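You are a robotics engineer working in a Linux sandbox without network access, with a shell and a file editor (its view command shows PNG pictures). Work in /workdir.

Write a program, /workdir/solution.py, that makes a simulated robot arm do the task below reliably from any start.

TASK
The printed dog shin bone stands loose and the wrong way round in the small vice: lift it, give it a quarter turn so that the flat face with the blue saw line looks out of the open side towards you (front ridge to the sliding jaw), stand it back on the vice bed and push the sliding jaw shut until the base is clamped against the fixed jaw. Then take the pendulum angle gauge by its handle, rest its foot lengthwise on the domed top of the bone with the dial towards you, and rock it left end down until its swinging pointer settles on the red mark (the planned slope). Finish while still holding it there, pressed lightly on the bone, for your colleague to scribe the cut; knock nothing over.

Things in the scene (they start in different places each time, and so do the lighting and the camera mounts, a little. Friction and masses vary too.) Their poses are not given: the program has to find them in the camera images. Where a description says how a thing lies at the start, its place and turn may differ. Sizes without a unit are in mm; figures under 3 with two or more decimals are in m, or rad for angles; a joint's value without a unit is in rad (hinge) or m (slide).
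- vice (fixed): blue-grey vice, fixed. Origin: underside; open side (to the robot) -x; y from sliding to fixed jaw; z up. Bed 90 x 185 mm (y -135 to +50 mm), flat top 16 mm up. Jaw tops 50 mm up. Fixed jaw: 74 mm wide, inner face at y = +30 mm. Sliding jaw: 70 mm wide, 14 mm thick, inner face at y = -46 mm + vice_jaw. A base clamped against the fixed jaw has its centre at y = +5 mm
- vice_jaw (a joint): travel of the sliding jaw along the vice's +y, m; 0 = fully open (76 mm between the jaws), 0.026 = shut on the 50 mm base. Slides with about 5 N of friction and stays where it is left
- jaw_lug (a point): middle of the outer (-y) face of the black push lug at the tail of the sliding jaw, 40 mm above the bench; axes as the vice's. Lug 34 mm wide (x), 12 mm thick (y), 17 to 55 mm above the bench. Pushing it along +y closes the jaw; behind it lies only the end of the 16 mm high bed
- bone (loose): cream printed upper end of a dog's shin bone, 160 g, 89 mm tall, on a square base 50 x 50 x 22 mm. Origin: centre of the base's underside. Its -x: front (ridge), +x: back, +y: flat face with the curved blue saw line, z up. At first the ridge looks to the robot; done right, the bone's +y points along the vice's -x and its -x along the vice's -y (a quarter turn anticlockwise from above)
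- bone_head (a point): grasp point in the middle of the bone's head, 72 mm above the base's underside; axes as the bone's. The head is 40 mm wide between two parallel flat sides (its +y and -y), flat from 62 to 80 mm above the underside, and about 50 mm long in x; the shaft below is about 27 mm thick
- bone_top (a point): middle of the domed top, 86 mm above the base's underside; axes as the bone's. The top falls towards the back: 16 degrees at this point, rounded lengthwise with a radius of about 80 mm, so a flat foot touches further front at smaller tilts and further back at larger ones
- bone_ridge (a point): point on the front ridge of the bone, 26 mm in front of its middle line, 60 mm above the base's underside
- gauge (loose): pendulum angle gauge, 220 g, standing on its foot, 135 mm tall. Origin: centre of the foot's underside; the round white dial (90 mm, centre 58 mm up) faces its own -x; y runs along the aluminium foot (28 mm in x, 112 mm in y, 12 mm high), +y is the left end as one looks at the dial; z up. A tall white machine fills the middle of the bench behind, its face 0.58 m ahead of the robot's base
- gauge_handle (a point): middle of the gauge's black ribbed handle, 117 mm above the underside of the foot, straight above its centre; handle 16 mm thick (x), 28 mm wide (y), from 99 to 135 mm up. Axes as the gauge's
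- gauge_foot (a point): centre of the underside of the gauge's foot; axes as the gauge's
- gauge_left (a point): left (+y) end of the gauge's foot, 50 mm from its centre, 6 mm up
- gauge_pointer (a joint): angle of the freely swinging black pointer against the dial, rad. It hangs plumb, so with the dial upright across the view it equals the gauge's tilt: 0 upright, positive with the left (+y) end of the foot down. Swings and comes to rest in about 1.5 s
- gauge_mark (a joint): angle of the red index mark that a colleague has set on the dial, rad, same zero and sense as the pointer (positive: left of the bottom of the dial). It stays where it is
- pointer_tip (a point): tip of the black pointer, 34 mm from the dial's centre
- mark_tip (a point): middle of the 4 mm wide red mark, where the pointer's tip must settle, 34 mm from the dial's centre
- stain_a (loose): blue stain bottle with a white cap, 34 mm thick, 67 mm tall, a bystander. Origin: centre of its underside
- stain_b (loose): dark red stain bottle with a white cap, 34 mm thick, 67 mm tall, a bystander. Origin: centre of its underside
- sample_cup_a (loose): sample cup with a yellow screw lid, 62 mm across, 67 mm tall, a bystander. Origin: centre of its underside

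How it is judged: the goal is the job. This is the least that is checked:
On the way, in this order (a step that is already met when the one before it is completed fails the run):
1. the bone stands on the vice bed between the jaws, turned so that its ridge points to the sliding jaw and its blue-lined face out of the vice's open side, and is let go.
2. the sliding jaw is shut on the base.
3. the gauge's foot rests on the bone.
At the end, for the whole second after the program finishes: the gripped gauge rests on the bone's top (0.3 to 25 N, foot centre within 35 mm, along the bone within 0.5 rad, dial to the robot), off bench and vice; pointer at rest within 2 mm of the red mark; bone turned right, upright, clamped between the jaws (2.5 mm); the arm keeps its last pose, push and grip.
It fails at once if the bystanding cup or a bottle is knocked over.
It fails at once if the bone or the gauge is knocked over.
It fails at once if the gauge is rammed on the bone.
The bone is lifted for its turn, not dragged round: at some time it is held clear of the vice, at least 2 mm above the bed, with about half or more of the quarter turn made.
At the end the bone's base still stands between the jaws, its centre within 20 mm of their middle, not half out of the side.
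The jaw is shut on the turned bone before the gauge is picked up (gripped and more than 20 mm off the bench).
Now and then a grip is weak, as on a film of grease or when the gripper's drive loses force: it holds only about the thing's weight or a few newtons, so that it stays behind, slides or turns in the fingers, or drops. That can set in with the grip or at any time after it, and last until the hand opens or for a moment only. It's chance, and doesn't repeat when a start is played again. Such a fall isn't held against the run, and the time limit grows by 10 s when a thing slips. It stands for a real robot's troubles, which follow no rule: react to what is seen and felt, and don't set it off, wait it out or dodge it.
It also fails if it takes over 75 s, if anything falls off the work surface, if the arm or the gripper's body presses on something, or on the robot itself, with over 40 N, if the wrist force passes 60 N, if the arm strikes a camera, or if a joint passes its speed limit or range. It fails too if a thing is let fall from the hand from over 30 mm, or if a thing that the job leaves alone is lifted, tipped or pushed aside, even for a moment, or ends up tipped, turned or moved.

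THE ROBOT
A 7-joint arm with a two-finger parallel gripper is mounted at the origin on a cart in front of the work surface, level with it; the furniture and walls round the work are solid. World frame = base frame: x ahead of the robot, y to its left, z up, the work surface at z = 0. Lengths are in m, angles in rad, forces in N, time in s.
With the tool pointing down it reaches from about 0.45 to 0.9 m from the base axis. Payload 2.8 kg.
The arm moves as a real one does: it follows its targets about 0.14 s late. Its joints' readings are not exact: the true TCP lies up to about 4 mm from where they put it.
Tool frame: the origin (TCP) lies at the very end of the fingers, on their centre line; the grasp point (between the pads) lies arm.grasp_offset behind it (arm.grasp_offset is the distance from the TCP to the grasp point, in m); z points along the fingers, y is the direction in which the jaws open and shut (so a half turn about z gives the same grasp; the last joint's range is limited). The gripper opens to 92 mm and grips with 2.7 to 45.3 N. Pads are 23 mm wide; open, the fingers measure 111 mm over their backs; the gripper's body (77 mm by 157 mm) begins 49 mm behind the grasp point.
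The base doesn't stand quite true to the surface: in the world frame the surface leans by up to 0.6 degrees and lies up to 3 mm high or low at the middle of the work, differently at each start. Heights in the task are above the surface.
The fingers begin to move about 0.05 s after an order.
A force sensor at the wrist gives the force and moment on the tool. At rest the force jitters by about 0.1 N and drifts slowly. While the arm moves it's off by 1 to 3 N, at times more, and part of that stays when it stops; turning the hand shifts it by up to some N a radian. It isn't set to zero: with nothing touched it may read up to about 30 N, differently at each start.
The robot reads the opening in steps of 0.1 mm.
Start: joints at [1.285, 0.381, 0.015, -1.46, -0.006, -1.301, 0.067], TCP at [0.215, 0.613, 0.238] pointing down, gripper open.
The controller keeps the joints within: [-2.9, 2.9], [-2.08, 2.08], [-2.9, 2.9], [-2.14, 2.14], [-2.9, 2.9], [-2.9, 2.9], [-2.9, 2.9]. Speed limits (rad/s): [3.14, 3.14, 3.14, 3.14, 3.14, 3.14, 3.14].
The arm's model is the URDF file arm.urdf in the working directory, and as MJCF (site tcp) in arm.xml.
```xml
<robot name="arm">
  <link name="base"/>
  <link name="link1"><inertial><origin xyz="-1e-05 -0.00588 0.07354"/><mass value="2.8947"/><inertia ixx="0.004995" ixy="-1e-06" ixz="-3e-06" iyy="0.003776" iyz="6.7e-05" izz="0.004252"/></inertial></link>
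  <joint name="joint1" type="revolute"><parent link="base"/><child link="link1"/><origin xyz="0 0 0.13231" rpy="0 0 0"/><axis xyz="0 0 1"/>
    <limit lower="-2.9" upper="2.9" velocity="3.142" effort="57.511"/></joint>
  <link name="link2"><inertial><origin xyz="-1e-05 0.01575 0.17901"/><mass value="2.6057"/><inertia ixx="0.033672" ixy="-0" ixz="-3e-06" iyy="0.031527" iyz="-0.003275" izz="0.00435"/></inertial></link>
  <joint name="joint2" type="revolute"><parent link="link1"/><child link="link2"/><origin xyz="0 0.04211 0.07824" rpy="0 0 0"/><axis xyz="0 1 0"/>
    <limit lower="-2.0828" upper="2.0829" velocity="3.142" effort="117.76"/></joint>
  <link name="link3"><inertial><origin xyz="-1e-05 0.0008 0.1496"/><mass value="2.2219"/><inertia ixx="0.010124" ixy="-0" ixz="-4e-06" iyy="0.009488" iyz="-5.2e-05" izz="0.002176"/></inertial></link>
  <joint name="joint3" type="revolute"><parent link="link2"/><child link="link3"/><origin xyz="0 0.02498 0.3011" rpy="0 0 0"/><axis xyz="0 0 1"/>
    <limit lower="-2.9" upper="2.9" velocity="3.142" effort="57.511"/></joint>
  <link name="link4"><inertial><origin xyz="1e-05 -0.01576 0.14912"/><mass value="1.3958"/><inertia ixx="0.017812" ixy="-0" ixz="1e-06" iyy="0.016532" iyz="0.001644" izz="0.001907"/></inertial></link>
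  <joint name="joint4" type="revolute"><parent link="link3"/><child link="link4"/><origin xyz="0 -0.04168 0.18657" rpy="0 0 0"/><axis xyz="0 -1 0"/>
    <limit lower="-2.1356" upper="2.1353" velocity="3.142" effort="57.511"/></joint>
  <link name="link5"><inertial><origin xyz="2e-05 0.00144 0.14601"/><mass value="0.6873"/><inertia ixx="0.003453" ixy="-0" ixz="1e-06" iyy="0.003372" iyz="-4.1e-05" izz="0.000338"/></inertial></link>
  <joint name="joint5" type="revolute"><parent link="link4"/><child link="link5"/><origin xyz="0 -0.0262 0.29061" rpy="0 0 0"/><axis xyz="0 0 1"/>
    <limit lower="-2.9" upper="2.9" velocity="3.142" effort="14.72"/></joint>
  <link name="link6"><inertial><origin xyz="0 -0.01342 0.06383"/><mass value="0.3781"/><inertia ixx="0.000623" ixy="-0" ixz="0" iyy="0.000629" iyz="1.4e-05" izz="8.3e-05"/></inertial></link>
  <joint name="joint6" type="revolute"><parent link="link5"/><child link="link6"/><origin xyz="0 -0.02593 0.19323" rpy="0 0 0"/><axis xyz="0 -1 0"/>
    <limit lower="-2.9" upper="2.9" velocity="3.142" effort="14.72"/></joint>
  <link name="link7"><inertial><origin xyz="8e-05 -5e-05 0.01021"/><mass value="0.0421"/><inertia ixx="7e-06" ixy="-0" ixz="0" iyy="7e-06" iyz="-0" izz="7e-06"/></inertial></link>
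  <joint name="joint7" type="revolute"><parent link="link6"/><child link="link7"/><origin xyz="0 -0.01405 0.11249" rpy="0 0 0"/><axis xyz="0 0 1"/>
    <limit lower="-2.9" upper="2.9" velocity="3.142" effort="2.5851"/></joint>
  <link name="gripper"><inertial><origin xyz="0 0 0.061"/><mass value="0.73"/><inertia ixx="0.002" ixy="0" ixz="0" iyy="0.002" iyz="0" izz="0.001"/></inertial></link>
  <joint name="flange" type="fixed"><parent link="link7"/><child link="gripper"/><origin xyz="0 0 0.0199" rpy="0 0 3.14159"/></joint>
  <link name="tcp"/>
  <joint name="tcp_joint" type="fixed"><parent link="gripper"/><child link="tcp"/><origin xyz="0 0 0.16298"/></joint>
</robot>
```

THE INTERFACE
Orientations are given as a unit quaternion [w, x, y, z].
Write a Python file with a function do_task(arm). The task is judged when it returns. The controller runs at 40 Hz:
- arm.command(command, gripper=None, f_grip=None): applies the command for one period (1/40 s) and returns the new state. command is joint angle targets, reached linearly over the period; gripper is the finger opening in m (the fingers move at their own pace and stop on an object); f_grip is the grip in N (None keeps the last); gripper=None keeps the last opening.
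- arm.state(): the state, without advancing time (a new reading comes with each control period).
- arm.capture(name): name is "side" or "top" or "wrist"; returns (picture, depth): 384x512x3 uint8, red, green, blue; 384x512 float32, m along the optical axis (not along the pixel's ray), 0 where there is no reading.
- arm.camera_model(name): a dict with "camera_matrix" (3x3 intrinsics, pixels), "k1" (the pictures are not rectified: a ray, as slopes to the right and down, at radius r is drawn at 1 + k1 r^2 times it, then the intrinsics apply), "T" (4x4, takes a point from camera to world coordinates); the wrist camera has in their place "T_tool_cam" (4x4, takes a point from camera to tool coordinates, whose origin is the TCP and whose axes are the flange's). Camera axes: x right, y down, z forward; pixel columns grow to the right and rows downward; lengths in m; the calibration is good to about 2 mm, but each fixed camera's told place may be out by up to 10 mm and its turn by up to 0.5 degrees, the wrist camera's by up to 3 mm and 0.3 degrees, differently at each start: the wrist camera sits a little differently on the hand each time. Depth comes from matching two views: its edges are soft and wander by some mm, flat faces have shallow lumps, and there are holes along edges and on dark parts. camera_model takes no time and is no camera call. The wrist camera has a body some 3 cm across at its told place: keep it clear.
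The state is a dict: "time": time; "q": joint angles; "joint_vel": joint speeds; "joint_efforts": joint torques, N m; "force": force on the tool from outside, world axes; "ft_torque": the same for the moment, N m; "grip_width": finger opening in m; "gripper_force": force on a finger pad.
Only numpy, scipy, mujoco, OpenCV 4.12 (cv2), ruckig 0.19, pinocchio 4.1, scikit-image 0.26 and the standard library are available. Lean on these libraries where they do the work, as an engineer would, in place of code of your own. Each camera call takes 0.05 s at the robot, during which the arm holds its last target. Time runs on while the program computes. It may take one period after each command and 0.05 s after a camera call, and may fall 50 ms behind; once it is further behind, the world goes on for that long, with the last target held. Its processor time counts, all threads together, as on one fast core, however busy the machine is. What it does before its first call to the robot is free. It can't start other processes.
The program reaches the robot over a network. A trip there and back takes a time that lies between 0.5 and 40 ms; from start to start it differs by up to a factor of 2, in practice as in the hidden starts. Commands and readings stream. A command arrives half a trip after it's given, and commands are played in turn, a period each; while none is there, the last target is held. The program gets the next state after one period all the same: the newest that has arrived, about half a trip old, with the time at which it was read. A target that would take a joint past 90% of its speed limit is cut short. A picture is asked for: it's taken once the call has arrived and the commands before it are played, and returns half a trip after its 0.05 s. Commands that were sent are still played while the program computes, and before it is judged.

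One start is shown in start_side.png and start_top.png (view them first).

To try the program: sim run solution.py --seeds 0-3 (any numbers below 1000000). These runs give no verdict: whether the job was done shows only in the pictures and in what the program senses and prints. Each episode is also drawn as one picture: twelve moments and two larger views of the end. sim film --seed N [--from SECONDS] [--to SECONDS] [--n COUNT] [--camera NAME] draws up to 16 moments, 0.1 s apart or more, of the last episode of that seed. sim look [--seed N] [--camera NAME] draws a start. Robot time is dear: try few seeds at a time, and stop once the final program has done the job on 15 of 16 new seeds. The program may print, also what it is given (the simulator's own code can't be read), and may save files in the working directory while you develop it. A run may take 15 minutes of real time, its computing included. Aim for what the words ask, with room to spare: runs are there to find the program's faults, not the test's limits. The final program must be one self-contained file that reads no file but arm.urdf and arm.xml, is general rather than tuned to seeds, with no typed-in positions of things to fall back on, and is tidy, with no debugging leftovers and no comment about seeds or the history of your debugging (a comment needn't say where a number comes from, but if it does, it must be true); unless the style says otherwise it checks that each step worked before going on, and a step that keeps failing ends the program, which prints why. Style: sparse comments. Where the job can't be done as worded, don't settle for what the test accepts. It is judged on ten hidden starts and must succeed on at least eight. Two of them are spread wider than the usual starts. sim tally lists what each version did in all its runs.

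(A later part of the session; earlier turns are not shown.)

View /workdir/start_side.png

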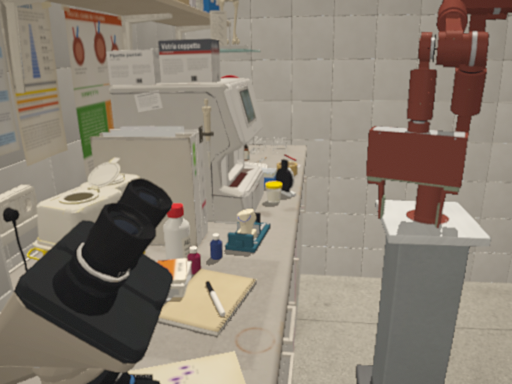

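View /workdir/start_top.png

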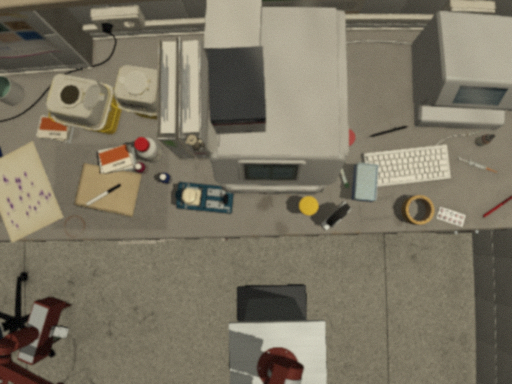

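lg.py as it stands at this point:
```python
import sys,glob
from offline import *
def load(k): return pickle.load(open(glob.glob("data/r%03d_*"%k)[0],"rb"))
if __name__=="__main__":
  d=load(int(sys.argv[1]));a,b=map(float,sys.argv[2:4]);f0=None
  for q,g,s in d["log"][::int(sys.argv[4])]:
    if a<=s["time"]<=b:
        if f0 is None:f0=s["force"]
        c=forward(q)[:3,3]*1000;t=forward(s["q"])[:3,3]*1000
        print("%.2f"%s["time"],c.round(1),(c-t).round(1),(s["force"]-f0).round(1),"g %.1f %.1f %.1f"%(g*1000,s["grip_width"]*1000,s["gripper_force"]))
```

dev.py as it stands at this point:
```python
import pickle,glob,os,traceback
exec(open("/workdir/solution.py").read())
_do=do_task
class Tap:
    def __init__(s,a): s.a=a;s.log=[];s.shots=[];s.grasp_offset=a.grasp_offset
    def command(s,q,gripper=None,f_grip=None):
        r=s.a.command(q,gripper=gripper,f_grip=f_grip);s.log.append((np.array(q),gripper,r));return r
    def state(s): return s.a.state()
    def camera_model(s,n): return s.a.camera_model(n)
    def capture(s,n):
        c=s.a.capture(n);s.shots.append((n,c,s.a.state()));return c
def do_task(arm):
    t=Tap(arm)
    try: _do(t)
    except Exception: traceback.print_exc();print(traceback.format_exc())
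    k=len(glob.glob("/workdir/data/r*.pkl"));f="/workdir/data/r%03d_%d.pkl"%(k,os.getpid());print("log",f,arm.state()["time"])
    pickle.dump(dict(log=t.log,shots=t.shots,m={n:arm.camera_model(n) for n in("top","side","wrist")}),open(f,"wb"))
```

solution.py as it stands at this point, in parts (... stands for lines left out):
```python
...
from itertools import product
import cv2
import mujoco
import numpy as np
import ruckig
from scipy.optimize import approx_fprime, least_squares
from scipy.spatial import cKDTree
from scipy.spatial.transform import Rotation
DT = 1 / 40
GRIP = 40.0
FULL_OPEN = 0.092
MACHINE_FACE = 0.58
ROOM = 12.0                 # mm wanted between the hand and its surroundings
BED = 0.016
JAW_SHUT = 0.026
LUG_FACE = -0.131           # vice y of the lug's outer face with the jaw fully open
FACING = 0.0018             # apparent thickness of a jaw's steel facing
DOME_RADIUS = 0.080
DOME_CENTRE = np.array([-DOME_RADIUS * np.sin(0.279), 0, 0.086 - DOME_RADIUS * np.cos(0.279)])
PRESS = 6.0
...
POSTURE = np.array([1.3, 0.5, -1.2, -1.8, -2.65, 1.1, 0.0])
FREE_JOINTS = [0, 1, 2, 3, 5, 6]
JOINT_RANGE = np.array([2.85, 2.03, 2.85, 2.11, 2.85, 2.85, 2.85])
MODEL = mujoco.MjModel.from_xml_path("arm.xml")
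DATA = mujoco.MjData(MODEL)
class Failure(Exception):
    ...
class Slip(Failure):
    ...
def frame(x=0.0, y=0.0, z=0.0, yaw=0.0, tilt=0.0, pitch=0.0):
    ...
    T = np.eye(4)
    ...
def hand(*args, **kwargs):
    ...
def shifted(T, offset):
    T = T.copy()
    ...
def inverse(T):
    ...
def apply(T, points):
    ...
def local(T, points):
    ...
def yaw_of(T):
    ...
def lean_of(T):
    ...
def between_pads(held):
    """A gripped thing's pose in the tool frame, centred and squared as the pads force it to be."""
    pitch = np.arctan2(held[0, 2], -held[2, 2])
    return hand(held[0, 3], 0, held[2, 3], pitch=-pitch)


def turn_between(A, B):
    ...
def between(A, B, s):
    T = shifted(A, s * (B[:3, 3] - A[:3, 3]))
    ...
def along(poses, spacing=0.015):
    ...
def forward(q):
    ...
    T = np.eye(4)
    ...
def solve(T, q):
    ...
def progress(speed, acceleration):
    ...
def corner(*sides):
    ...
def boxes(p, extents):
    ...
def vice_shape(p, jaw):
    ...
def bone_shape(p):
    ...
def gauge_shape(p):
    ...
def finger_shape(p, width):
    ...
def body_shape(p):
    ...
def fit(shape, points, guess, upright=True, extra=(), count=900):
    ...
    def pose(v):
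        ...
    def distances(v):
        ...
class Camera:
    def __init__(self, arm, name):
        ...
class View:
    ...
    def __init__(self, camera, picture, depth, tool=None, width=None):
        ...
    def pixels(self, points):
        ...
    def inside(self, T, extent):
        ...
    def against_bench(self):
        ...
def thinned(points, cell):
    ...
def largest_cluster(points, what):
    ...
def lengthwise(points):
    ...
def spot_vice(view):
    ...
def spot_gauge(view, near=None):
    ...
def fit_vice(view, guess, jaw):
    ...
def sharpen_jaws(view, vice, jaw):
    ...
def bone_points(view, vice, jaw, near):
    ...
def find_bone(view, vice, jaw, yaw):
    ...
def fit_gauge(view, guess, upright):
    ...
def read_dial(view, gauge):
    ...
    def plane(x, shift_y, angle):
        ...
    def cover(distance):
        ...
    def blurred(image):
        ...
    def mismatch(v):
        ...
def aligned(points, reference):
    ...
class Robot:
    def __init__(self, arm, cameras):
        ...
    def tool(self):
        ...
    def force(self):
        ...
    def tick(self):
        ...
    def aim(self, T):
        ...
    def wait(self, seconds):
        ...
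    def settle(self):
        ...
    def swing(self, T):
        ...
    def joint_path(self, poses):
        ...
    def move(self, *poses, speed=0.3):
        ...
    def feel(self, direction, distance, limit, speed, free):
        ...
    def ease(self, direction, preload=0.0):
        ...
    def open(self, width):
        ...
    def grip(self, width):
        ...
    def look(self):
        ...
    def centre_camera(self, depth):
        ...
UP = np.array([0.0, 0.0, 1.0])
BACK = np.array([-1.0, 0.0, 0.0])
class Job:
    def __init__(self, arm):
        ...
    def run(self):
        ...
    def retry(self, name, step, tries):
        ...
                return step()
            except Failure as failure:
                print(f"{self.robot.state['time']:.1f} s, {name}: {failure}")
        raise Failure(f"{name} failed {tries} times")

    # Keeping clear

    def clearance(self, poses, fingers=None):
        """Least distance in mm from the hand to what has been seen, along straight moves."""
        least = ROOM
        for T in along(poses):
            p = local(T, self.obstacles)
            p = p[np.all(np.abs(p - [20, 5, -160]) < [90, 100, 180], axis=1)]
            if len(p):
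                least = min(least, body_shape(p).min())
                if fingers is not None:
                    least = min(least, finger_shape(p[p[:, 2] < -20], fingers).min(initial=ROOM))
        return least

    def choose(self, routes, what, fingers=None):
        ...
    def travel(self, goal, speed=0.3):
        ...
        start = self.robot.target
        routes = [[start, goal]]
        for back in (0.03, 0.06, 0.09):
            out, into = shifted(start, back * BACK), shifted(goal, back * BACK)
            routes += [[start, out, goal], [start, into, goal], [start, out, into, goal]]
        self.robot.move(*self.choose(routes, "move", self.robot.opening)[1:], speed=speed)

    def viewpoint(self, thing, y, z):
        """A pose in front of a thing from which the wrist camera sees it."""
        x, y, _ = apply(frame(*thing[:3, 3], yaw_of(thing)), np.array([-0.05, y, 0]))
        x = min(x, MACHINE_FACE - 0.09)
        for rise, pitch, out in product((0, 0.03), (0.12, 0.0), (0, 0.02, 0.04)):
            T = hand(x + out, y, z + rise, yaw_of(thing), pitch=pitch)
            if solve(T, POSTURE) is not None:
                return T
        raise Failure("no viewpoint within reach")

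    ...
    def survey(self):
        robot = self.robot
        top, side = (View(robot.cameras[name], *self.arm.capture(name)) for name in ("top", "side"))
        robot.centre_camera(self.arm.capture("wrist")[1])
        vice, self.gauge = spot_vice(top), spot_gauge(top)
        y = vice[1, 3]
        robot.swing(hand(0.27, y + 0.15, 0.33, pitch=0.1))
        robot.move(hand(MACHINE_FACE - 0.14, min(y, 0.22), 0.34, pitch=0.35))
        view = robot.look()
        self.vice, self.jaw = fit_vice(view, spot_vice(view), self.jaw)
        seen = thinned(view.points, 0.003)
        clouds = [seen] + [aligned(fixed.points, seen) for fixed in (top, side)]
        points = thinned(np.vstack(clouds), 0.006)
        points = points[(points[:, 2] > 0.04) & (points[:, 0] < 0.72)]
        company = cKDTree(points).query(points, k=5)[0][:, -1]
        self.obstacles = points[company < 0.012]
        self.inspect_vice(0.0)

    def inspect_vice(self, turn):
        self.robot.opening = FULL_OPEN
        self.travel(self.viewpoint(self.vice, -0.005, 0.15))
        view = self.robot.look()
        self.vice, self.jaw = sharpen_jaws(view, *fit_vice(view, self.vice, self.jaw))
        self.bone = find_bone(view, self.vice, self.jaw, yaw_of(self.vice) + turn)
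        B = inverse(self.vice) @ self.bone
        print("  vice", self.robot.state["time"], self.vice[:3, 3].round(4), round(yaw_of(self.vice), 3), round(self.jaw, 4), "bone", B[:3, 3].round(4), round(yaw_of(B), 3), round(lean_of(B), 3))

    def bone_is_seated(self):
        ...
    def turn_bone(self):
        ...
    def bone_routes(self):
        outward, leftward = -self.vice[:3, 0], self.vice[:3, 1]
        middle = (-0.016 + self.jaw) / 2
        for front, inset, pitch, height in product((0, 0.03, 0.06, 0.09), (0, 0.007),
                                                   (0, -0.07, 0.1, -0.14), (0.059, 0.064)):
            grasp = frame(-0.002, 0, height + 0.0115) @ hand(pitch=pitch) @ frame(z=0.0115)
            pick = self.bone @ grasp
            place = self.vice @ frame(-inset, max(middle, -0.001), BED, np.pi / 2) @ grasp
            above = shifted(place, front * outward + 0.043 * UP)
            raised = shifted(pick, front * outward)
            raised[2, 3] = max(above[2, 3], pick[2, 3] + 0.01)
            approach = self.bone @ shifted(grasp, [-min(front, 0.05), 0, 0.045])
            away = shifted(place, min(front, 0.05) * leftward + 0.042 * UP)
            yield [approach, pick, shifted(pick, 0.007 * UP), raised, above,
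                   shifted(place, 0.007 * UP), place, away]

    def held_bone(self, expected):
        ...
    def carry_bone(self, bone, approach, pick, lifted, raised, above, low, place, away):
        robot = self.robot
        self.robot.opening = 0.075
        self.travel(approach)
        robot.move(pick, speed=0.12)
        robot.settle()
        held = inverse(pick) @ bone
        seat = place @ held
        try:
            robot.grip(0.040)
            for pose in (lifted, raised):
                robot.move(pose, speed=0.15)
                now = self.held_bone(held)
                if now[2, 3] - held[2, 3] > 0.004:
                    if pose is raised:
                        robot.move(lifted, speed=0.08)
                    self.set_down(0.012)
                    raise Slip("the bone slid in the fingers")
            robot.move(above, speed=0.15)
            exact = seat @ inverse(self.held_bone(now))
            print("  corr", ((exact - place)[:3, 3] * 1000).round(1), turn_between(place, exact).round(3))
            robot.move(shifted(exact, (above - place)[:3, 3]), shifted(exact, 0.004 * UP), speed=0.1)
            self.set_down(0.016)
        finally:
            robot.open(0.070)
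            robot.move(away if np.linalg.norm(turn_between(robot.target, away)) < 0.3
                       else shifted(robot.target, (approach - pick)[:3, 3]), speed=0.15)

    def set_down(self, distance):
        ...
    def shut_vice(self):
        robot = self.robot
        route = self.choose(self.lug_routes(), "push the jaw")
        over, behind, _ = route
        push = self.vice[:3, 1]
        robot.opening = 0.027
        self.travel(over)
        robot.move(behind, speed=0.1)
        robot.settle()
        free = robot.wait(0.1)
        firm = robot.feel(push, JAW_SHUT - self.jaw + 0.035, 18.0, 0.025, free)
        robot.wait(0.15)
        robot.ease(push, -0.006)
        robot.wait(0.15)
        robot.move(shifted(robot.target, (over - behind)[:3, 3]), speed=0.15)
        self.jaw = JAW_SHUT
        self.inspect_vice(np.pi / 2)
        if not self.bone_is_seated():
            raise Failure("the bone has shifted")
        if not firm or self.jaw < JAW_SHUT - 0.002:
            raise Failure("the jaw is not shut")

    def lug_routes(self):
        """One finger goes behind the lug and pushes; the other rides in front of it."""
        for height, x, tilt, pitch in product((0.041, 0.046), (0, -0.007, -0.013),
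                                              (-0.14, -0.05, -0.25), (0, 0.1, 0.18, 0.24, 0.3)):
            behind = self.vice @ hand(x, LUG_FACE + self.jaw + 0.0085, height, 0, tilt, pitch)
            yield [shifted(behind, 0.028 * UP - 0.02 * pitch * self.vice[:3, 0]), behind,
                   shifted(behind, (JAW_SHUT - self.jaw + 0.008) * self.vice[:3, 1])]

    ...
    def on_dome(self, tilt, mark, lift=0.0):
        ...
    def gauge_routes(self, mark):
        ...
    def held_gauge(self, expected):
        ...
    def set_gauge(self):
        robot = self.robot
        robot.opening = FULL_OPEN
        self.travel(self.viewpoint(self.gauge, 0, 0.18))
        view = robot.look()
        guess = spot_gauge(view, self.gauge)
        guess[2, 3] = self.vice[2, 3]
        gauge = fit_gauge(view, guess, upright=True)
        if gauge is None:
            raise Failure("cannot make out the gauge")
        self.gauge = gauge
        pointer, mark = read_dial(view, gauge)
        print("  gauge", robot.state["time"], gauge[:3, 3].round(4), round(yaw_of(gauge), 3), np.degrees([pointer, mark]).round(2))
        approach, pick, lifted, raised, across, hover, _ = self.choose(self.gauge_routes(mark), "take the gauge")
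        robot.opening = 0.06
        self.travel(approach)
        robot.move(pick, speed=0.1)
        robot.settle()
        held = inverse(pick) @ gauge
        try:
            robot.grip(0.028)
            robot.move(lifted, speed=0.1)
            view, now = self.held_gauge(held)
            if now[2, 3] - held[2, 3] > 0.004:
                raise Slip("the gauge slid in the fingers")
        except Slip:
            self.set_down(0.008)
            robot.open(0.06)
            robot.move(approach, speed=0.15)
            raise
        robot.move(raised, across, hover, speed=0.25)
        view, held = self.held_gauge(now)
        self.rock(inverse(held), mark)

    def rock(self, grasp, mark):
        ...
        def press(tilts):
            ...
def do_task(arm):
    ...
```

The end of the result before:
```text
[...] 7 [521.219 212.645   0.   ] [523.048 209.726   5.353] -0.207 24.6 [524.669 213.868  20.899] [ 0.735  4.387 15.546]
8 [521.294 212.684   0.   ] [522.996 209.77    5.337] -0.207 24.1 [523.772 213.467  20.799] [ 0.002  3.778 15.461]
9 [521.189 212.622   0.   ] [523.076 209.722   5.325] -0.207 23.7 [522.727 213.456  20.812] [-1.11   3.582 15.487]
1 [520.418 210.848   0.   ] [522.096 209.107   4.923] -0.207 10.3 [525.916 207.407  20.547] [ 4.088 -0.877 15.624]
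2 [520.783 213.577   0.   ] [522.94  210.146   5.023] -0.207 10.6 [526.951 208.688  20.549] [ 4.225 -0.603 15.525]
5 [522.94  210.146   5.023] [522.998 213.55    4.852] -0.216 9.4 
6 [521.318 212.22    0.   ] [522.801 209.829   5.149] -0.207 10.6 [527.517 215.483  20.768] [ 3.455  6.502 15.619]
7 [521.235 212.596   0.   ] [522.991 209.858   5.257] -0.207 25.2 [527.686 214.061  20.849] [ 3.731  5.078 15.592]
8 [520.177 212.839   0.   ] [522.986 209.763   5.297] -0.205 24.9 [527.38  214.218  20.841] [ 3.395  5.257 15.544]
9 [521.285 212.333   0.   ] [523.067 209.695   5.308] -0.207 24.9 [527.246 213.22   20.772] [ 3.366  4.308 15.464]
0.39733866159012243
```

```bash
cd /workdir; python lg.py 0 22.6 24 1 | head -45
```

```text
22.61 [503.4 117.4  73.1] [0.1 1.8 8.9] [0. 0. 0.] g 27.0 27.0 0.0
22.63 [503.4 117.4  73.7] [-0.2  1.5  7.6] [ 0.3 -0.2 -0.2] g 27.0 27.0 0.0
22.66 [503.4 117.4  74. ] [-0.3  1.2  6.3] [ 0.5  0.  -0.1] g 27.0 27.0 0.0
22.68 [503.4 117.4  74.2] [-0.5  0.8  5. ] [ 0.6 -0.2 -0.1] g 27.0 27.0 0.0
22.71 [503.4 117.4  74.2] [-0.6  0.2  3.8] [ 1.   0.1 -0.1] g 27.0 27.0 0.0
22.73 [503.4 117.4  74.2] [-0.6 -0.4  2.8] [0.5 0.1 0.1] g 27.0 27.0 0.0
22.76 [503.4 117.4  74.2] [-0.4 -1.   2. ] [0.7 1.  0.1] g 92.0 27.0 0.0
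22.78 [503.3 117.5  74.3] [-0.  -1.1  1.5] [ 0.7  0.2 -0.5] g 92.0 27.0 0.0
22.81 [503.2 117.7  74.5] [ 0.4 -0.9  1.3] [ 0.6  0.3 -0.4] g 92.0 27.4 0.0
22.83 [503.1 118.3  74.9] [ 0.6 -0.4  1.4] [ 0.9  0.5 -0.3] g 92.0 29.9 0.0
22.86 [502.8 119.1  75.6] [0.6 0.4 1.9] [ 0.8  0.4 -0.5] g 92.0 34.1 0.0
22.88 [502.4 120.4  76.6] [0.2 1.8 2.7] [ 0.8  0.4 -0.5] g 92.0 39.1 0.0
22.91 [501.9 122.1  77.8] [-0.4  3.5  3.7] [ 0.6  0.5 -0.3] g 92.0 44.8 0.0
22.93 [501.3 124.2  79.5] [-1.   5.8  4.9] [ 0.5  0.8 -0.5] g 92.0 50.8 0.0
22.96 [500.5 126.7  81.4] [-1.9  8.6  6.4] [ 0.4  0.6 -0.9] g 92.0 56.9 0.0
22.98 [499.6 129.7  83.7] [-3.  12.1  7.9] [-0.2 -1.5 -1. ] g 92.0 63.1 0.0
23.01 [498.6 133.1  86.3] [-4.8 15.   9.5] [ 0.4 -0.4 -0.8] g 92.0 69.5 0.0
23.03 [497.4 136.9  89.2] [-5.9 17.5 11. ] [ 1.3 -0.5 -0.8] g 92.0 75.9 0.0
23.06 [496.1 141.2  92.4] [-6.6 19.8 12.6] [ 0.4 -0.7 -0.3] g 92.0 82.0 0.0
23.08 [494.7 145.8  96. ] [-7.3 22.2 14.2] [ 0.3 -0.3 -0.6] g 92.0 85.9 0.0
23.11 [493.2 150.8  99.8] [-8.1 24.6 15.8] [ 0.4 -0.1 -0.6] g 92.0 88.2 0.0
23.13 [491.6 156.1 103.8] [-8.9 26.8 17.3] [ 1.1 -0.2 -0.4] g 92.0 89.6 0.0
23.16 [489.9 161.5 107.9] [-9.5 28.8 18.7] [ 0.4  0.  -0.7] g 92.0 90.4 0.0
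23.18 [488.3 167.  112.1] [-10.   30.4  20. ] [ 0.1 -0.2 -1.2] g 92.0 90.9 0.0
23.21 [486.6 172.5 116.3] [-10.4  31.7  21. ] [ 0.6  0.1 -0.5] g 92.0 91.1 0.0
23.23 [485.  177.9 120.5] [-10.9  33.1  21.9] [ 2.1 -3.1 -1.5] g 92.0 91.4 1.3
23.26 [483.4 183.1 124.5] [-11.1  34.4  22.4] [ 0.9 -3.7 -0.7] g 92.0 91.4 1.1
23.28 [481.8 188.1 128.3] [-11.2  34.9  22.5] [ 0.6 -3.8 -0.8] g 92.0 91.5 1.0
23.31 [480.4 192.8 131.8] [-11.   34.3  22.2] [ 0.4 -0.8 -0.4] g 92.0 91.5 0.0
23.33 [479.1 197.  135.1] [-10.4  32.6  21.5] [ 1.3  0.6 -0.1] g 92.0 91.5 0.0
23.36 [478.  200.9 138. ] [-8.9 30.3 20.6] [ 1.1  0.5 -0.4] g 92.0 91.5 0.0
23.38 [476.9 204.3 140.6] [-8.  27.7 19.6] [ 0.4 -0.3 -0.3] g 92.0 91.6 0.0
23.41 [476.  207.2 142.8] [-7.  24.5 18.3] [ 0.7 -0.  -0. ] g 92.0 91.6 0.0
23.43 [475.3 209.8 144.8] [-6.2 21.3 16.7] [0.4 2.  0.3] g 92.0 91.6 0.0
23.46 [474.6 211.9 146.4] [-5.5 18.8 15.1] [ 0.6  0.5 -0.1] g 92.0 91.6 0.0
23.48 [474.1 213.6 147.7] [-4.8 16.4 13.3] [ 0.6  0.7 -0.2] g 92.0 91.6 0.0
23.51 [473.7 214.9 148.7] [-4.  14.  11.4] [ 0.4  1.5 -0.4] g 92.0 91.6 0.0
23.53 [473.5 215.7 149.3] [-3.2 11.4  9.6] [ 0.7  1.3 -0.8] g 92.0 91.6 0.0
23.56 [473.3 216.2 149.7] [-2.5  8.9  7.7] [ 1.2  0.9 -0.3] g 92.0 91.6 0.0
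23.58 [473.2 216.5 149.9] [-1.7  6.6  6. ] [ 1.1  0.9 -0.1] g 92.0 91.6 0.0
23.61 [473.2 216.6 150. ] [-1.1  4.5  4.5] [ 0.7  0.7 -0.5] g 92.0 91.6 0.0
23.63 [473.2 216.6 150. ] [-0.5  2.8  3.1] [ 0.8  0.8 -0.4] g 92.0 91.6 0.0
23.66 [473.2 216.6 150. ] [-0.1  1.5  2.1] [ 0.1  0.5 -0.5] g 92.0 91.6 0.0
23.68 [473.2 216.6 150. ] [0.2 0.6 1.3] [-0.3  0.6 -0.1] g 92.0 91.6 0.0
23.71 [473.2 216.6 150. ] [0.4 0.  0.7] [ 0.2  0.4 -0.1] g 92.0 91.6 0.0
```

```bash
cd /workdir; python - <<'E'
s=open("solution.py").read()
def rep(a,b):
    global s
    assert s.count(a)==1,a
    s=s.replace(a,b)
rep("pitch=-pitch)","pitch=pitch)")
a=s.index("    def clearance(");b=s.index("    def viewpoint(")
s=s[:a]+'''    def note(self, points):
        points = thinned(points[(points[:, 2] > 0.04) & (points[:, 0] < 0.72)], 0.006)
        company = cKDTree(points).query(points, k=5)[0][:, -1]
        self.obstacles = thinned(np.vstack([points[company < 0.012], self.obstacles]), 0.006)

    def clearance(self, poses, fingers):
        """Least distance in mm from the hand to what has been seen, along straight moves."""
        least = ROOM
        for T in along(poses):
            p = local(T, self.obstacles)
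            p = p[np.all(np.abs(p - [20, 5, -160]) < [90, 100, 180], axis=1)]
            if len(p):
                least = min(least, body_shape(p).min(), boxes(p, fingers).min() if fingers else ROOM)
        return least

    def choose(self, routes, what, fingers=()):
        """The first reachable route with enough room, or else the roomiest."""
        best, best_room = None, -4.0
        for route in routes:
            if self.robot.joint_path(route) is None:
                continue
            room = self.clearance(route, fingers)
            if room > best_room + 0.5:
                best, best_room = route, room
            if room >= ROOM:
                break
        if best is None:
            raise Failure(f"no room to {what}")
        print("  room", what, round(best_room, 1), len(best))
        return best

    def travel(self, goal, opening):
        """Move the empty hand to the goal, high or by the open side of the bench if need be."""
        robot = self.robot
        start = robot.target
        top = max(start[2, 3], goal[2, 3])
        routes = [[start, goal]]
        for back, rise in product((0, 0.03, 0.06, 0.09), (0, 0.03)):
            out, into = (shifted(T, back * BACK + (top + rise - T[2, 3]) * UP) for T in (start, goal))
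            routes += [[start, out, goal], [start, into, goal], [start, out, into, goal]]
        span = 500 * max(opening, robot.opening) + 10
        route = self.choose(routes, "move", [(-12, 12, -span, span, -68, 0)])
        robot.opening = opening
        robot.move(*route[1:])

'''+s[b:]
rep('''        clouds = [seen] + [aligned(fixed.points, seen) for fixed in (top, side)]
        points = thinned(np.vstack(clouds), 0.006)
        points = points[(points[:, 2] > 0.04) & (points[:, 0] < 0.72)]
        company = cKDTree(points).query(points, k=5)[0][:, -1]
        self.obstacles = points[company < 0.012]
''','''        self.note(np.vstack([seen] + [aligned(fixed.points, seen) for fixed in (top, side)]))
''')
rep('''        self.robot.opening = FULL_OPEN
        self.travel(self.viewpoint(self.vice, -0.005, 0.15))
        view = self.robot.look()
''','''        self.travel(self.viewpoint(self.vice, -0.005, 0.15), FULL_OPEN)
        view = self.robot.look()
        self.note(view.points)
''')
rep('''        self.robot.opening = 0.075
        self.travel(approach)
''','''        self.travel(approach, 0.075)
''')
rep('''        robot.opening = 0.027
        self.travel(over)
''','''        self.travel(over, 0.027)
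''')
rep('''"push the jaw")''','''"push the jaw", [(-10, 10, -23, 23, -68, -22)])''')
rep('''        robot.opening = FULL_OPEN
        self.travel(self.viewpoint(self.gauge, 0, 0.18))
        view = robot.look()
''','''        self.travel(self.viewpoint(self.gauge, 0, 0.18), FULL_OPEN)
        view = robot.look()
        self.note(view.points)
''')
rep('''        robot.opening = 0.06
        self.travel(approach)
''','''        self.travel(approach, 0.06)
''')
rep("shifted(behind, 0.028 * UP","shifted(behind, 0.032 * UP")
rep("self.jaw < JAW_SHUT - 0.002:","self.jaw < JAW_SHUT - 0.0025:")
open("solution.py","w").write(s)
E
python -c "
from solution import *
h=inverse(frame(z=.07)@hand(pitch=.2)@frame(z=.01));print(abs(between_pads(h)-h).max())"; sim run dev.py --seeds 0
```

```text
2.220446049250313e-16
seed 0: ran (44.58 s, 1.27 s of it while the program computed)
  peaks (forces smoothed over 0.04 s; joint_speed as a share of its limit): {'wrist_N': 23.97, 'joint_speed': 0.81}
  printed:
      room move 12.0 2
      vice 5.0 [0.5228 0.2101 0.0051] -0.206 0.0107 bone [ 0.0042 -0.001   0.0155] 0.006 0.008
      room turn the bone 12.0 8
      room move 12.0 2
      held 0.98 [-0.7  0.5 -0.2] [-0.003  0.002 -0.012]
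      held 0.98 [-1.1  0.2 -0.1] [ 0.001 -0.004 -0.001]
      held 0.98 [-0.1  0.3 -0. ] [ 0.001 -0.002 -0.005]
      corr [-0.2 -0.9 -0.2] [-0.006  0.001 -0.   ]
      room move 12.0 2
      vice 16.4583 [0.5228 0.2099 0.0052] -0.206 0.0106 bone [ 0.0028 -0.0007  0.0154] 1.562 0.017
      room push the jaw 11.4 3
      room move 12.0 3
      room move 8.4 3
      vice 24.1917 [0.5229 0.2098 0.0052] -0.206 0.0268 bone [0.0026 0.0067 0.0154] 1.563 0.018
      room move 12.0 2
      gauge 26.5417 [ 0.4795 -0.2067  0.003 ] 0.316 [ 0.17 13.54]
      room take the gauge 12.0 7
      room move 12.0 2
      heldg [ 0.7  0.1 -0.3] [ 0.001  0.002 -0.002]
      heldg [ 0.1 -0.1  0.1] [0.001 0.    0.001]
      touch 35.0833 -0.2
      heldg [ 0.2  0.6 -0.1] [-0.006  0.002  0.002]
      dial 39.0167 [13.54 11.94 13.08] [-0.7  2.2  7. ] -0.4
      heldg [-0.3  0.3  0. ] [-0.003 -0.001 -0.001]
      dial 41.1083 [14.68 14.44 13.45] [0.7 1.1 3.1] 1.2
      heldg [ 0.1  0.2 -0.1] [ 0.001  0.001 -0.001]
      dial 43.1417 [13.69 12.88 13.44] [-0.5  1.   8.2] 0.4
    Done: the gauge rests on the clamped bone with its pointer on the mark.
    log /workdir/data/r002_2378.pkl 43.2167
seed 0 drawn, picture: /workdir/pics/film_7_0.png
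1 run
```

View /workdir/pics/film_7_0.png

```bash
cd /workdir; cat > v14.py <<'E'
from lg import *
d=load(int(sys.argv[1]));f0=None
for q,g,s in d["log"][::int(sys.argv[4])]:
    if float(sys.argv[2])<=s["time"]<=float(sys.argv[3]):
        if f0 is None:f0=s["force"]
        c=forward(q);t=forward(s["q"])
        print("%.2f"%s["time"],(c[:3,3]*1000).round(1),((c-t)[:3,3]*1000).round(1),np.degrees(turn_between(t,c)).round(2),(s["force"]-f0).round(1),((q-s["q"])*1000).round(0),"%.1f %.1f"%(s["grip_width"]*1000,s["gripper_force"]))
E
python v14.py 2 33.5 44 5
```

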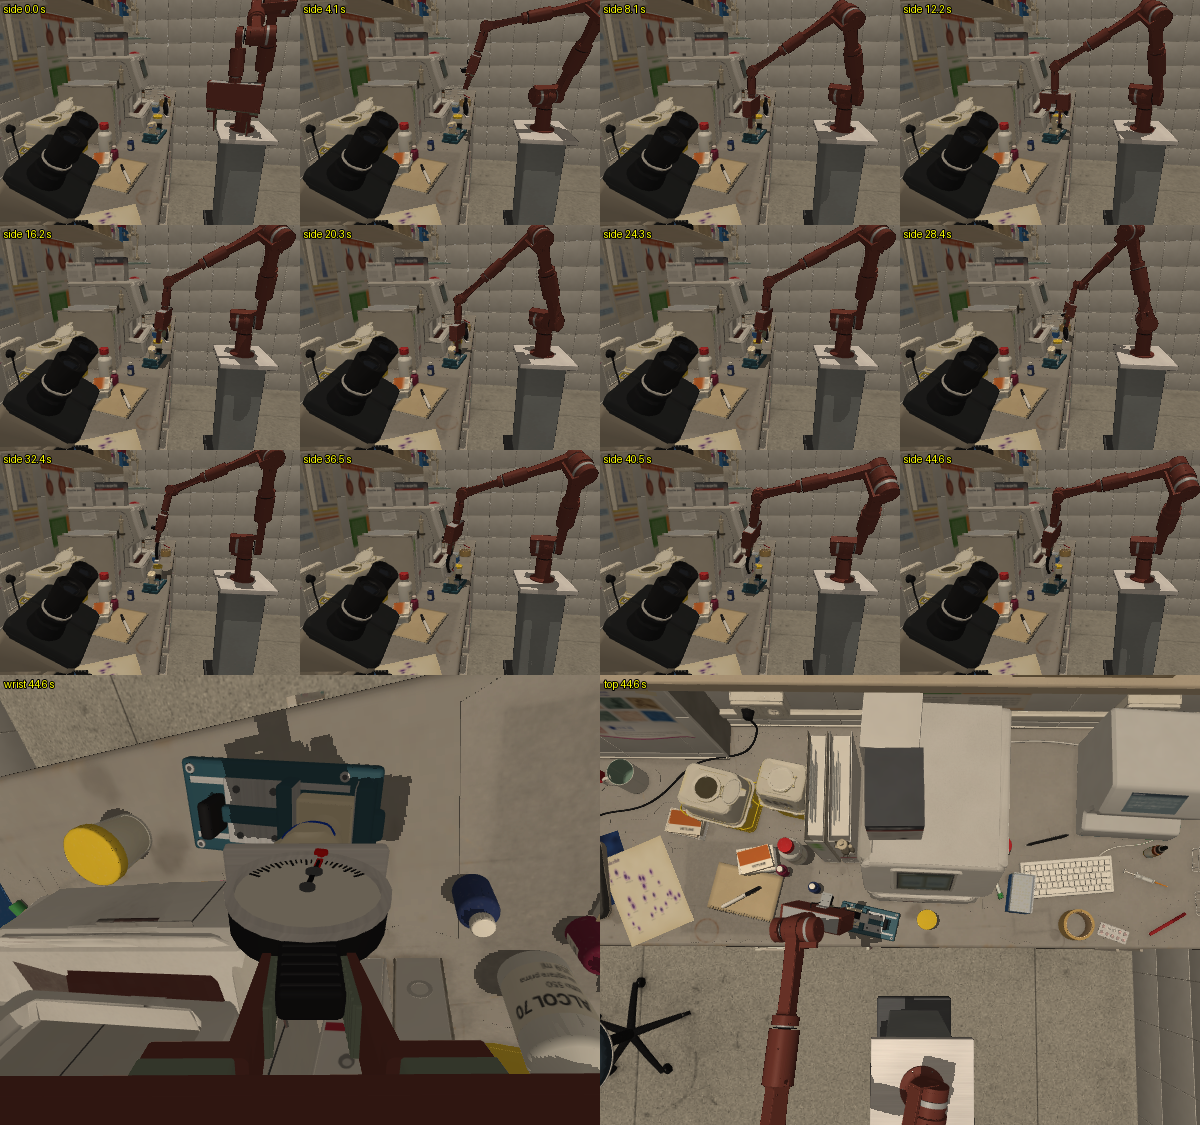

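```text
33.61 [528.8 211.9 235.9] [ 0.4 -0.7 -3. ] [-0.03 -0.06 -0.02] [0. 0. 0.] [-3. -0.  5. -5. -0. -8. -0.] 27.8 40.0
33.73 [529.  211.8 231.1] [-0.8 -1.9 -6.6] [-0.02  0.11 -0.14] [0.2 0.3 0.3] [ -6.  -1.   9. -11.  -0. -12.  -0.] 27.8 40.0
33.86 [529.1 211.7 226.9] [-0.5 -1.4 -5.9] [ 0.03  0.04 -0.11] [ 0.3 -0.2  0.1] [ -5.  -1.   9. -10.  -0. -12.   0.] 27.8 40.0
33.98 [529.2 211.7 225.2] [-0.2 -0.8 -2.7] [ 0.05 -0.01 -0.05] [ 0.  -0.1 -0.1] [-3. -2.  5. -5. -0. -7.  0.] 27.8 40.0
34.11 [529.2 211.7 225.1] [-0.1 -0.4 -0.4] [ 0.06 -0.01 -0.01] [-0.   0.1 -0.1] [-1. -1.  1. -1. -0. -2.  0.] 27.8 40.0
34.23 [529.2 211.7 225.1] [-0.1 -0.1  0.2] [ 0.07 -0.01 -0.  ] [ 0.1 -0.  -0.2] [-0. -2.  0. -1. -0. -0. -0.] 27.8 40.0
34.36 [529.2 211.7 224.4] [-0.1 -0.1 -0.3] [ 0.08 -0.01  0.  ] [0.2 0.  0. ] [-1. -1.  1. -1. -0. -1.  0.] 27.8 40.0
34.48 [529.2 211.7 223.3] [-0.1 -0.1 -0.9] [ 0.05 -0.01 -0.  ] [ 0.1 -0.  -0. ] [-1. -1.  2. -2. -0. -2.  0.] 27.8 40.0
34.61 [529.2 211.7 222.2] [-0.  -0.  -1.1] [ 0.03 -0.    0.  ] [-0.1 -0.1  0. ] [-1. -1.  2. -2. -0. -3.  0.] 27.8 40.0
34.73 [529.2 211.7 221. ] [ 0.  -0.  -1.2] [ 0.01 -0.    0.  ] [ 0.1 -0.   0.1] [-1. -0.  2. -2. -0. -3.  0.] 27.8 40.0
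34.86 [529.2 211.7 219.9] [-0.  -0.  -1.3] [-0. -0.  0.] [0.  0.2 0.1] [-1. -0.  2. -2. -0. -3.  0.] 27.8 40.0
34.98 [529.2 211.7 218.8] [-0.   0.  -1.3] [ 0.01  0.   -0.  ] [ 0.  -0.1 -0. ] [-1. -0.  2. -2.  0. -3.  0.] 27.8 40.0
35.11 [529.2 211.7 218.8] [-0.4 -0.  -1. ] [ 0.02  0.06 -0.2 ] [-0.5 -0.1  3.8] [-0.  0.  1. -1.  0. -1.  4.] 27.8 39.9
35.23 [529.2 211.7 218.7] [-0.6  0.  -1.1] [-0.01  0.08 -0.12] [-0.7 -0.1  4.6] [-0.  1.  1. -1.  0. -0.  2.] 27.8 39.9
35.36 [529.2 211.7 218.6] [-0.6  0.  -1.1] [-0.02  0.09 -0.07] [-0.9 -0.2  5.8] [-0.  1.  1. -1.  0. -0.  1.] 27.8 39.9
35.48 [529.2 211.7 218.6] [-0.6  0.1 -1. ] [-0.05  0.1  -0.04] [-1.  -0.2  6.8] [ 0.  1.  1. -1.  0.  0.  1.] 27.8 39.9
35.61 [529.3 212.1 218.7] [-0.5  0.5 -1. ] [-0.26  0.15 -0.02] [-1.  -0.4  7.1] [ 1.  5. -1.  1.  0.  3.  1.] 27.8 39.9
35.73 [529.5 213.  218.7] [-0.4  1.2 -0.8] [-0.65  0.21  0.  ] [-0.9 -0.1 11.7] [ 4. 12. -5.  5. -0.  8.  2.] 27.8 39.9
35.86 [529.7 214.4 218.8] [-0.3  1.9 -0.6] [-1.    0.26  0.03] [-1.   0.2 11. ] [ 7. 19. -9.  9. -0. 12.  2.] 27.8 39.9
35.98 [530.1 216.2 218.9] [-0.1  2.4 -0.4] [-1.26  0.29  0.03] [-0.3  0.2 10.3] [  8.  23. -11.  11.  -0.  16.   3.] 27.8 39.9
36.11 [530.5 218.  218.8] [ 0.   2.6 -0.2] [-1.35  0.29  0.02] [-0.2  0.3  9.5] [  8.  25. -12.  13.  -0.  17.   3.] 27.8 39.9
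36.23 [530.9 219.9 218.7] [ 0.1  2.6 -0. ] [-1.36  0.28  0.02] [-0.   0.3  8.4] [  7.  25. -12.  13.  -0.  17.   3.] 27.8 39.9
36.36 [531.3 221.8 218.5] [0.2 2.6 0.1] [-1.35  0.26  0.01] [-0.2  0.1  7.9] [  7.  25. -12.  13.  -0.  17.   2.] 27.8 39.9
36.48 [531.7 223.7 218.3] [0.2 2.6 0.3] [-1.35  0.26  0.01] [0.5 0.4 7.7] [  6.  25. -12.  13.  -0.  18.   2.] 27.8 39.9
36.61 [532.1 225.5 218. ] [0.2 2.6 0.4] [-1.35  0.25  0.01] [0.4 0.6 7.2] [  6.  25. -11.  14.  -0.  18.   2.] 27.8 39.9
36.73 [532.5 227.4 217.7] [0.2 2.5 0.5] [-1.29  0.25  0.02] [0.4 0.7 5.7] [  5.  23. -11.  13.  -0.  17.   1.] 27.8 40.0
36.86 [532.8 229.3 217.2] [0.3 2.4 0.5] [-1.21  0.24  0.01] [0.5 0.3 4.7] [  4.  22. -10.  13.  -0.  17.   1.] 27.8 40.0
36.98 [533.2 231.1 216.7] [0.4 2.2 0.4] [-1.15  0.24  0.  ] [1.1 0.4 3.5] [ 3. 21. -9. 13. -0. 16.  1.] 27.8 40.0
37.11 [533.6 232.9 216. ] [1.3 2.1 0.3] [-1.14  0.08  0.04] [ 0.7 -0.   3.2] [ 2. 20. -8. 12. -0. 12.  1.] 27.8 40.0
37.23 [534.  234.6 215.5] [1.5 1.9 0.1] [-1.08  0.03  0.05] [-0.1  0.1  3.6] [ 1. 19. -7. 11. -1. 10.  0.] 27.8 40.0
37.36 [534.2 235.8 215. ] [ 1.1  1.2 -0. ] [-0.88  0.05  0.03] [-0.1  0.1  3.8] [ 1. 15. -5.  9. -1.  8.  0.] 27.8 40.0
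37.48 [534.4 236.5 214.6] [ 0.6  0.4 -0. ] [-0.66  0.05  0.03] [-0.4 -0.2  3.4] [ 0. 10. -3.  6. -2.  6.  0.] 27.8 40.0
37.61 [534.4 236.8 214.4] [ 0.3 -0.4 -0.1] [-0.38  0.02  0.02] [-0.5  0.3  3.6] [ 0.  5. -2.  2. -2.  2.  0.] 27.8 40.0
37.73 [534.4 236.8 214.2] [ 0.2 -0.8 -0.1] [-0.17 -0.   -0.  ] [-0.8  0.7  4.2] [-0.  1. -0.  0. -2. -0. -0.] 27.8 40.0
37.86 [534.4 236.7 214.1] [ 0.1 -0.7 -0.3] [-0.14  0.07  0.22] [-1.   1.   4.5] [-0.  0.  0. -1. -1. -1. -4.] 27.8 40.0
37.98 [534.4 236.7 214. ] [ 0.  -0.8 -0.4] [-0.11  0.05  0.12] [-0.5  1.3  4.5] [-0.  0.  0. -1. -1. -1. -3.] 27.8 40.0
38.11 [534.4 236.7 213.9] [ 0.  -0.8 -0.4] [-0.09  0.03  0.06] [-0.5  1.6  4.7] [-0.  0.  0. -1. -1. -1. -2.] 27.8 40.0
38.23 [534.4 236.7 213.8] [-0.1 -0.7 -0.6] [-0.05  0.04  0.02] [-0.4  1.5  4.8] [-1.  0.  0. -1. -1. -1. -1.] 27.8 40.0
38.36 [534.4 236.6 213.8] [-0.2 -0.6 -0.6] [-0.03  0.05 -0.01] [-0.4  1.5  4.9] [-1.  0.  0. -1. -0. -1. -1.] 27.8 40.0
38.48 [534.4 236.6 213.7] [-0.3 -0.6 -0.7] [-0.02  0.06 -0.03] [-0.5  1.7  4.9] [-1.  0.  1. -1. -0. -1. -0.] 27.8 40.0
38.61 [534.4 236.6 213.6] [-0.3 -0.6 -0.8] [-0.    0.07 -0.05] [-0.5  1.5  4.9] [-1.  0.  1. -1.  0. -0. -0.] 27.8 40.0
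38.73 [534.4 236.6 213.5] [-0.4 -0.6 -0.9] [-0.    0.08 -0.05] [-0.6  1.6  5. ] [-1.  0.  1. -2.  0. -0. -0.] 27.8 40.0
38.86 [534.4 236.6 213.5] [-0.4 -0.6 -0.9] [-0.    0.09 -0.05] [-0.7  1.7  5.7] [-1.  0.  1. -2.  0. -0. -0.] 27.8 40.0
39.12 [534.4 236.6 213.5] [-0.4 -0.5 -0.9] [-0.01  0.1  -0.05] [-0.7  2.5  7.5] [-1.  0.  1. -1. -0.  0. -0.] 27.8 40.0
39.24 [534.4 236.7 213.6] [-0.4 -0.3 -0.7] [-0.08  0.12 -0.04] [-0.7  2.6  8. ] [-1.  1.  0. -0. -0.  1. -0.] 27.8 40.0
39.37 [534.5 237.3 213.7] [-0.4  0.2 -0.6] [-0.33  0.18 -0.05] [-1.1  3.2 11.1] [-0.  6. -2.  3. -0.  5. -0.] 27.8 40.0
39.49 [534.7 238.2 213.9] [-0.3  0.7 -0.3] [-0.52  0.21 -0.03] [-0.9  3.5 11.1] [ 0.  9. -3.  5. -0.  8. -0.] 27.8 40.0
39.62 [534.8 238.8 214.1] [-0.3  0.7  0.1] [-0.45  0.17 -0.02] [-0.4  3.8 10.8] [ 1.  8. -3.  5. -0.  7. -0.] 27.8 40.0
39.74 [534.9 239.  214.4] [-0.4  0.3  0.4] [-0.23  0.1  -0.01] [-0.5  3.7  9.8] [ 1.  4. -2.  3. -0.  5. -0.] 27.8 40.0
39.87 [534.9 239.1 214.7] [-0.4  0.2  0.7] [-0.11  0.06 -0.  ] [-0.4  3.6  9.1] [ 1.  1. -2.  2. -0.  3. -0.] 27.8 40.0
39.99 [534.9 239.1 214.9] [-0.3  0.2  0.9] [-0.08  0.04  0.01] [0.1 3.6 8.3] [ 1.  1. -2.  2. -1.  3. -0.] 27.8 40.0
40.12 [534.9 239.2 215. ] [-0.2  0.2  1.1] [-0.07  0.03  0.01] [0.  3.5 7.8] [ 1.  1. -2.  2. -1.  3. -0.] 27.8 40.0
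40.24 [534.9 239.2 215.2] [-0.2  0.2  1.2] [-0.07  0.02  0.01] [0.1 3.6 7.3] [ 1.  1. -2.  2. -1.  3. -0.] 27.8 40.0
40.37 [534.9 239.2 215.2] [-0.2  0.6  1.1] [-0.03  0.02  0.04] [0.3 2.8 6.1] [ 1.  0. -2.  2. -0.  3. -0.] 27.8 40.0
40.49 [534.9 239.2 215.2] [-0.1  0.8  1. ] [-0.    0.    0.07] [0.5 2.3 4.9] [ 1. -0. -1.  2. -0.  2. -0.] 27.8 40.0
40.62 [534.9 239.2 215.1] [-0.   0.8  0.8] [ 0.02 -0.01  0.07] [0.5 1.9 4. ] [ 1. -0. -1.  1. -0.  1.  0.] 27.8 40.0
40.74 [534.9 239.1 215. ] [0.  0.7 0.7] [ 0.06 -0.02  0.05] [0.6 1.5 3.6] [ 1. -1. -0.  1.  0.  1.  0.] 27.8 40.0
40.87 [534.9 239.1 214.8] [0.1 0.7 0.5] [ 0.07 -0.03  0.04] [0.5 1.5 3.1] [ 0. -1. -0.  1.  1.  0.  0.] 27.8 40.0
40.99 [534.9 239.  214.6] [0.1 0.6 0.3] [ 0.08 -0.03  0.03] [0.6 1.1 3. ] [ 0. -1.  0.  0.  1. -0.  0.] 27.8 40.0
41.25 [534.9 239.  214.4] [0.1 0.5 0.1] [ 0.09 -0.03  0.02] [0.7 1.  2.8] [ 0. -1.  0.  0.  1. -1.  0.] 27.8 40.0
41.38 [534.8 238.6 214.3] [ 0.   0.1 -0. ] [ 0.25 -0.06  0.02] [0.5 0.9 2.9] [-0. -4.  2. -2.  1. -3.  0.] 27.8 40.0
41.50 [534.7 237.9 214.2] [ 0.1 -0.5 -0.2] [ 0.57 -0.17  0.03] [-0.6  0.6  1.3] [-0. -9.  4. -6.  1. -9.  0.] 27.8 40.0
41.62 [534.5 237.2 214. ] [-0.1 -0.2 -0.7] [ 0.59 -0.11  0.05] [-0.1  0.2  0.8] [-1. -9.  5. -6.  1. -8.  0.] 27.8 40.0
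41.75 [534.4 236.9 213.7] [-0.1 -0.1 -1. ] [ 0.33 -0.02  0.01] [-0.1  0.2  1.7] [-1. -5.  4. -3.  1. -5.  0.] 27.8 40.0
41.88 [534.4 236.8 213.4] [-0.1 -0.1 -1.2] [ 0.17 -0.02 -0.26] [-0.1  0.1  3. ] [-1. -1.  2. -2.  1. -2.  4.] 27.8 40.0
42.00 [534.4 236.8 213.2] [-0.2 -0.2 -1.3] [ 0.1   0.03 -0.23] [-0.2  0.2  4.6] [-1.  0.  2. -2.  1. -1.  3.] 27.8 40.0
42.12 [534.4 236.8 213.2] [-0.2 -0.2 -1.3] [ 0.1   0.06 -0.19] [-0.4  0.4  6.1] [-1.  0.  1. -1.  2. -0.  2.] 27.8 40.0
42.25 [534.4 236.8 213.2] [-0.3 -0.1 -1.2] [ 0.07  0.08 -0.15] [-0.5  0.6  7.4] [-1.  1.  1. -1.  2. -0.  1.] 27.8 39.9
42.38 [534.4 236.8 213.4] [-0.4 -0.  -1. ] [ 0.06  0.08 -0.12] [-0.7  0.7  8.1] [-1.  1.  1. -1.  1.  0.  1.] 27.8 39.9
42.50 [534.4 236.9 213.5] [-0.4 -0.  -0.9] [ 0.05  0.08 -0.12] [-0.8  0.7  7.9] [-1.  1.  1. -1.  1.  1.  1.] 27.8 39.9
42.62 [534.4 236.9 213.7] [-0.4  0.  -0.7] [ 0.05  0.08 -0.12] [-0.9  0.6  8. ] [-1.  1.  0. -1.  1.  1.  1.] 27.8 39.9
42.75 [534.4 236.9 213.9] [-0.4  0.1 -0.6] [ 0.05  0.08 -0.12] [-0.9  0.8  7.9] [-1.  1.  0. -0.  1.  1.  1.] 27.8 39.9
42.88 [534.5 237.  214. ] [-0.3  0.1 -0.4] [ 0.05  0.08 -0.12] [-0.7  0.7  8.1] [-1.  1.  0. -0.  1.  1.  1.] 27.8 39.9
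43.00 [534.5 237.  214.2] [-0.3  0.1 -0.3] [ 0.05  0.07 -0.12] [-0.7  0.7  8.1] [-0.  1. -0.  0.  1.  2.  1.] 27.8 39.9
```

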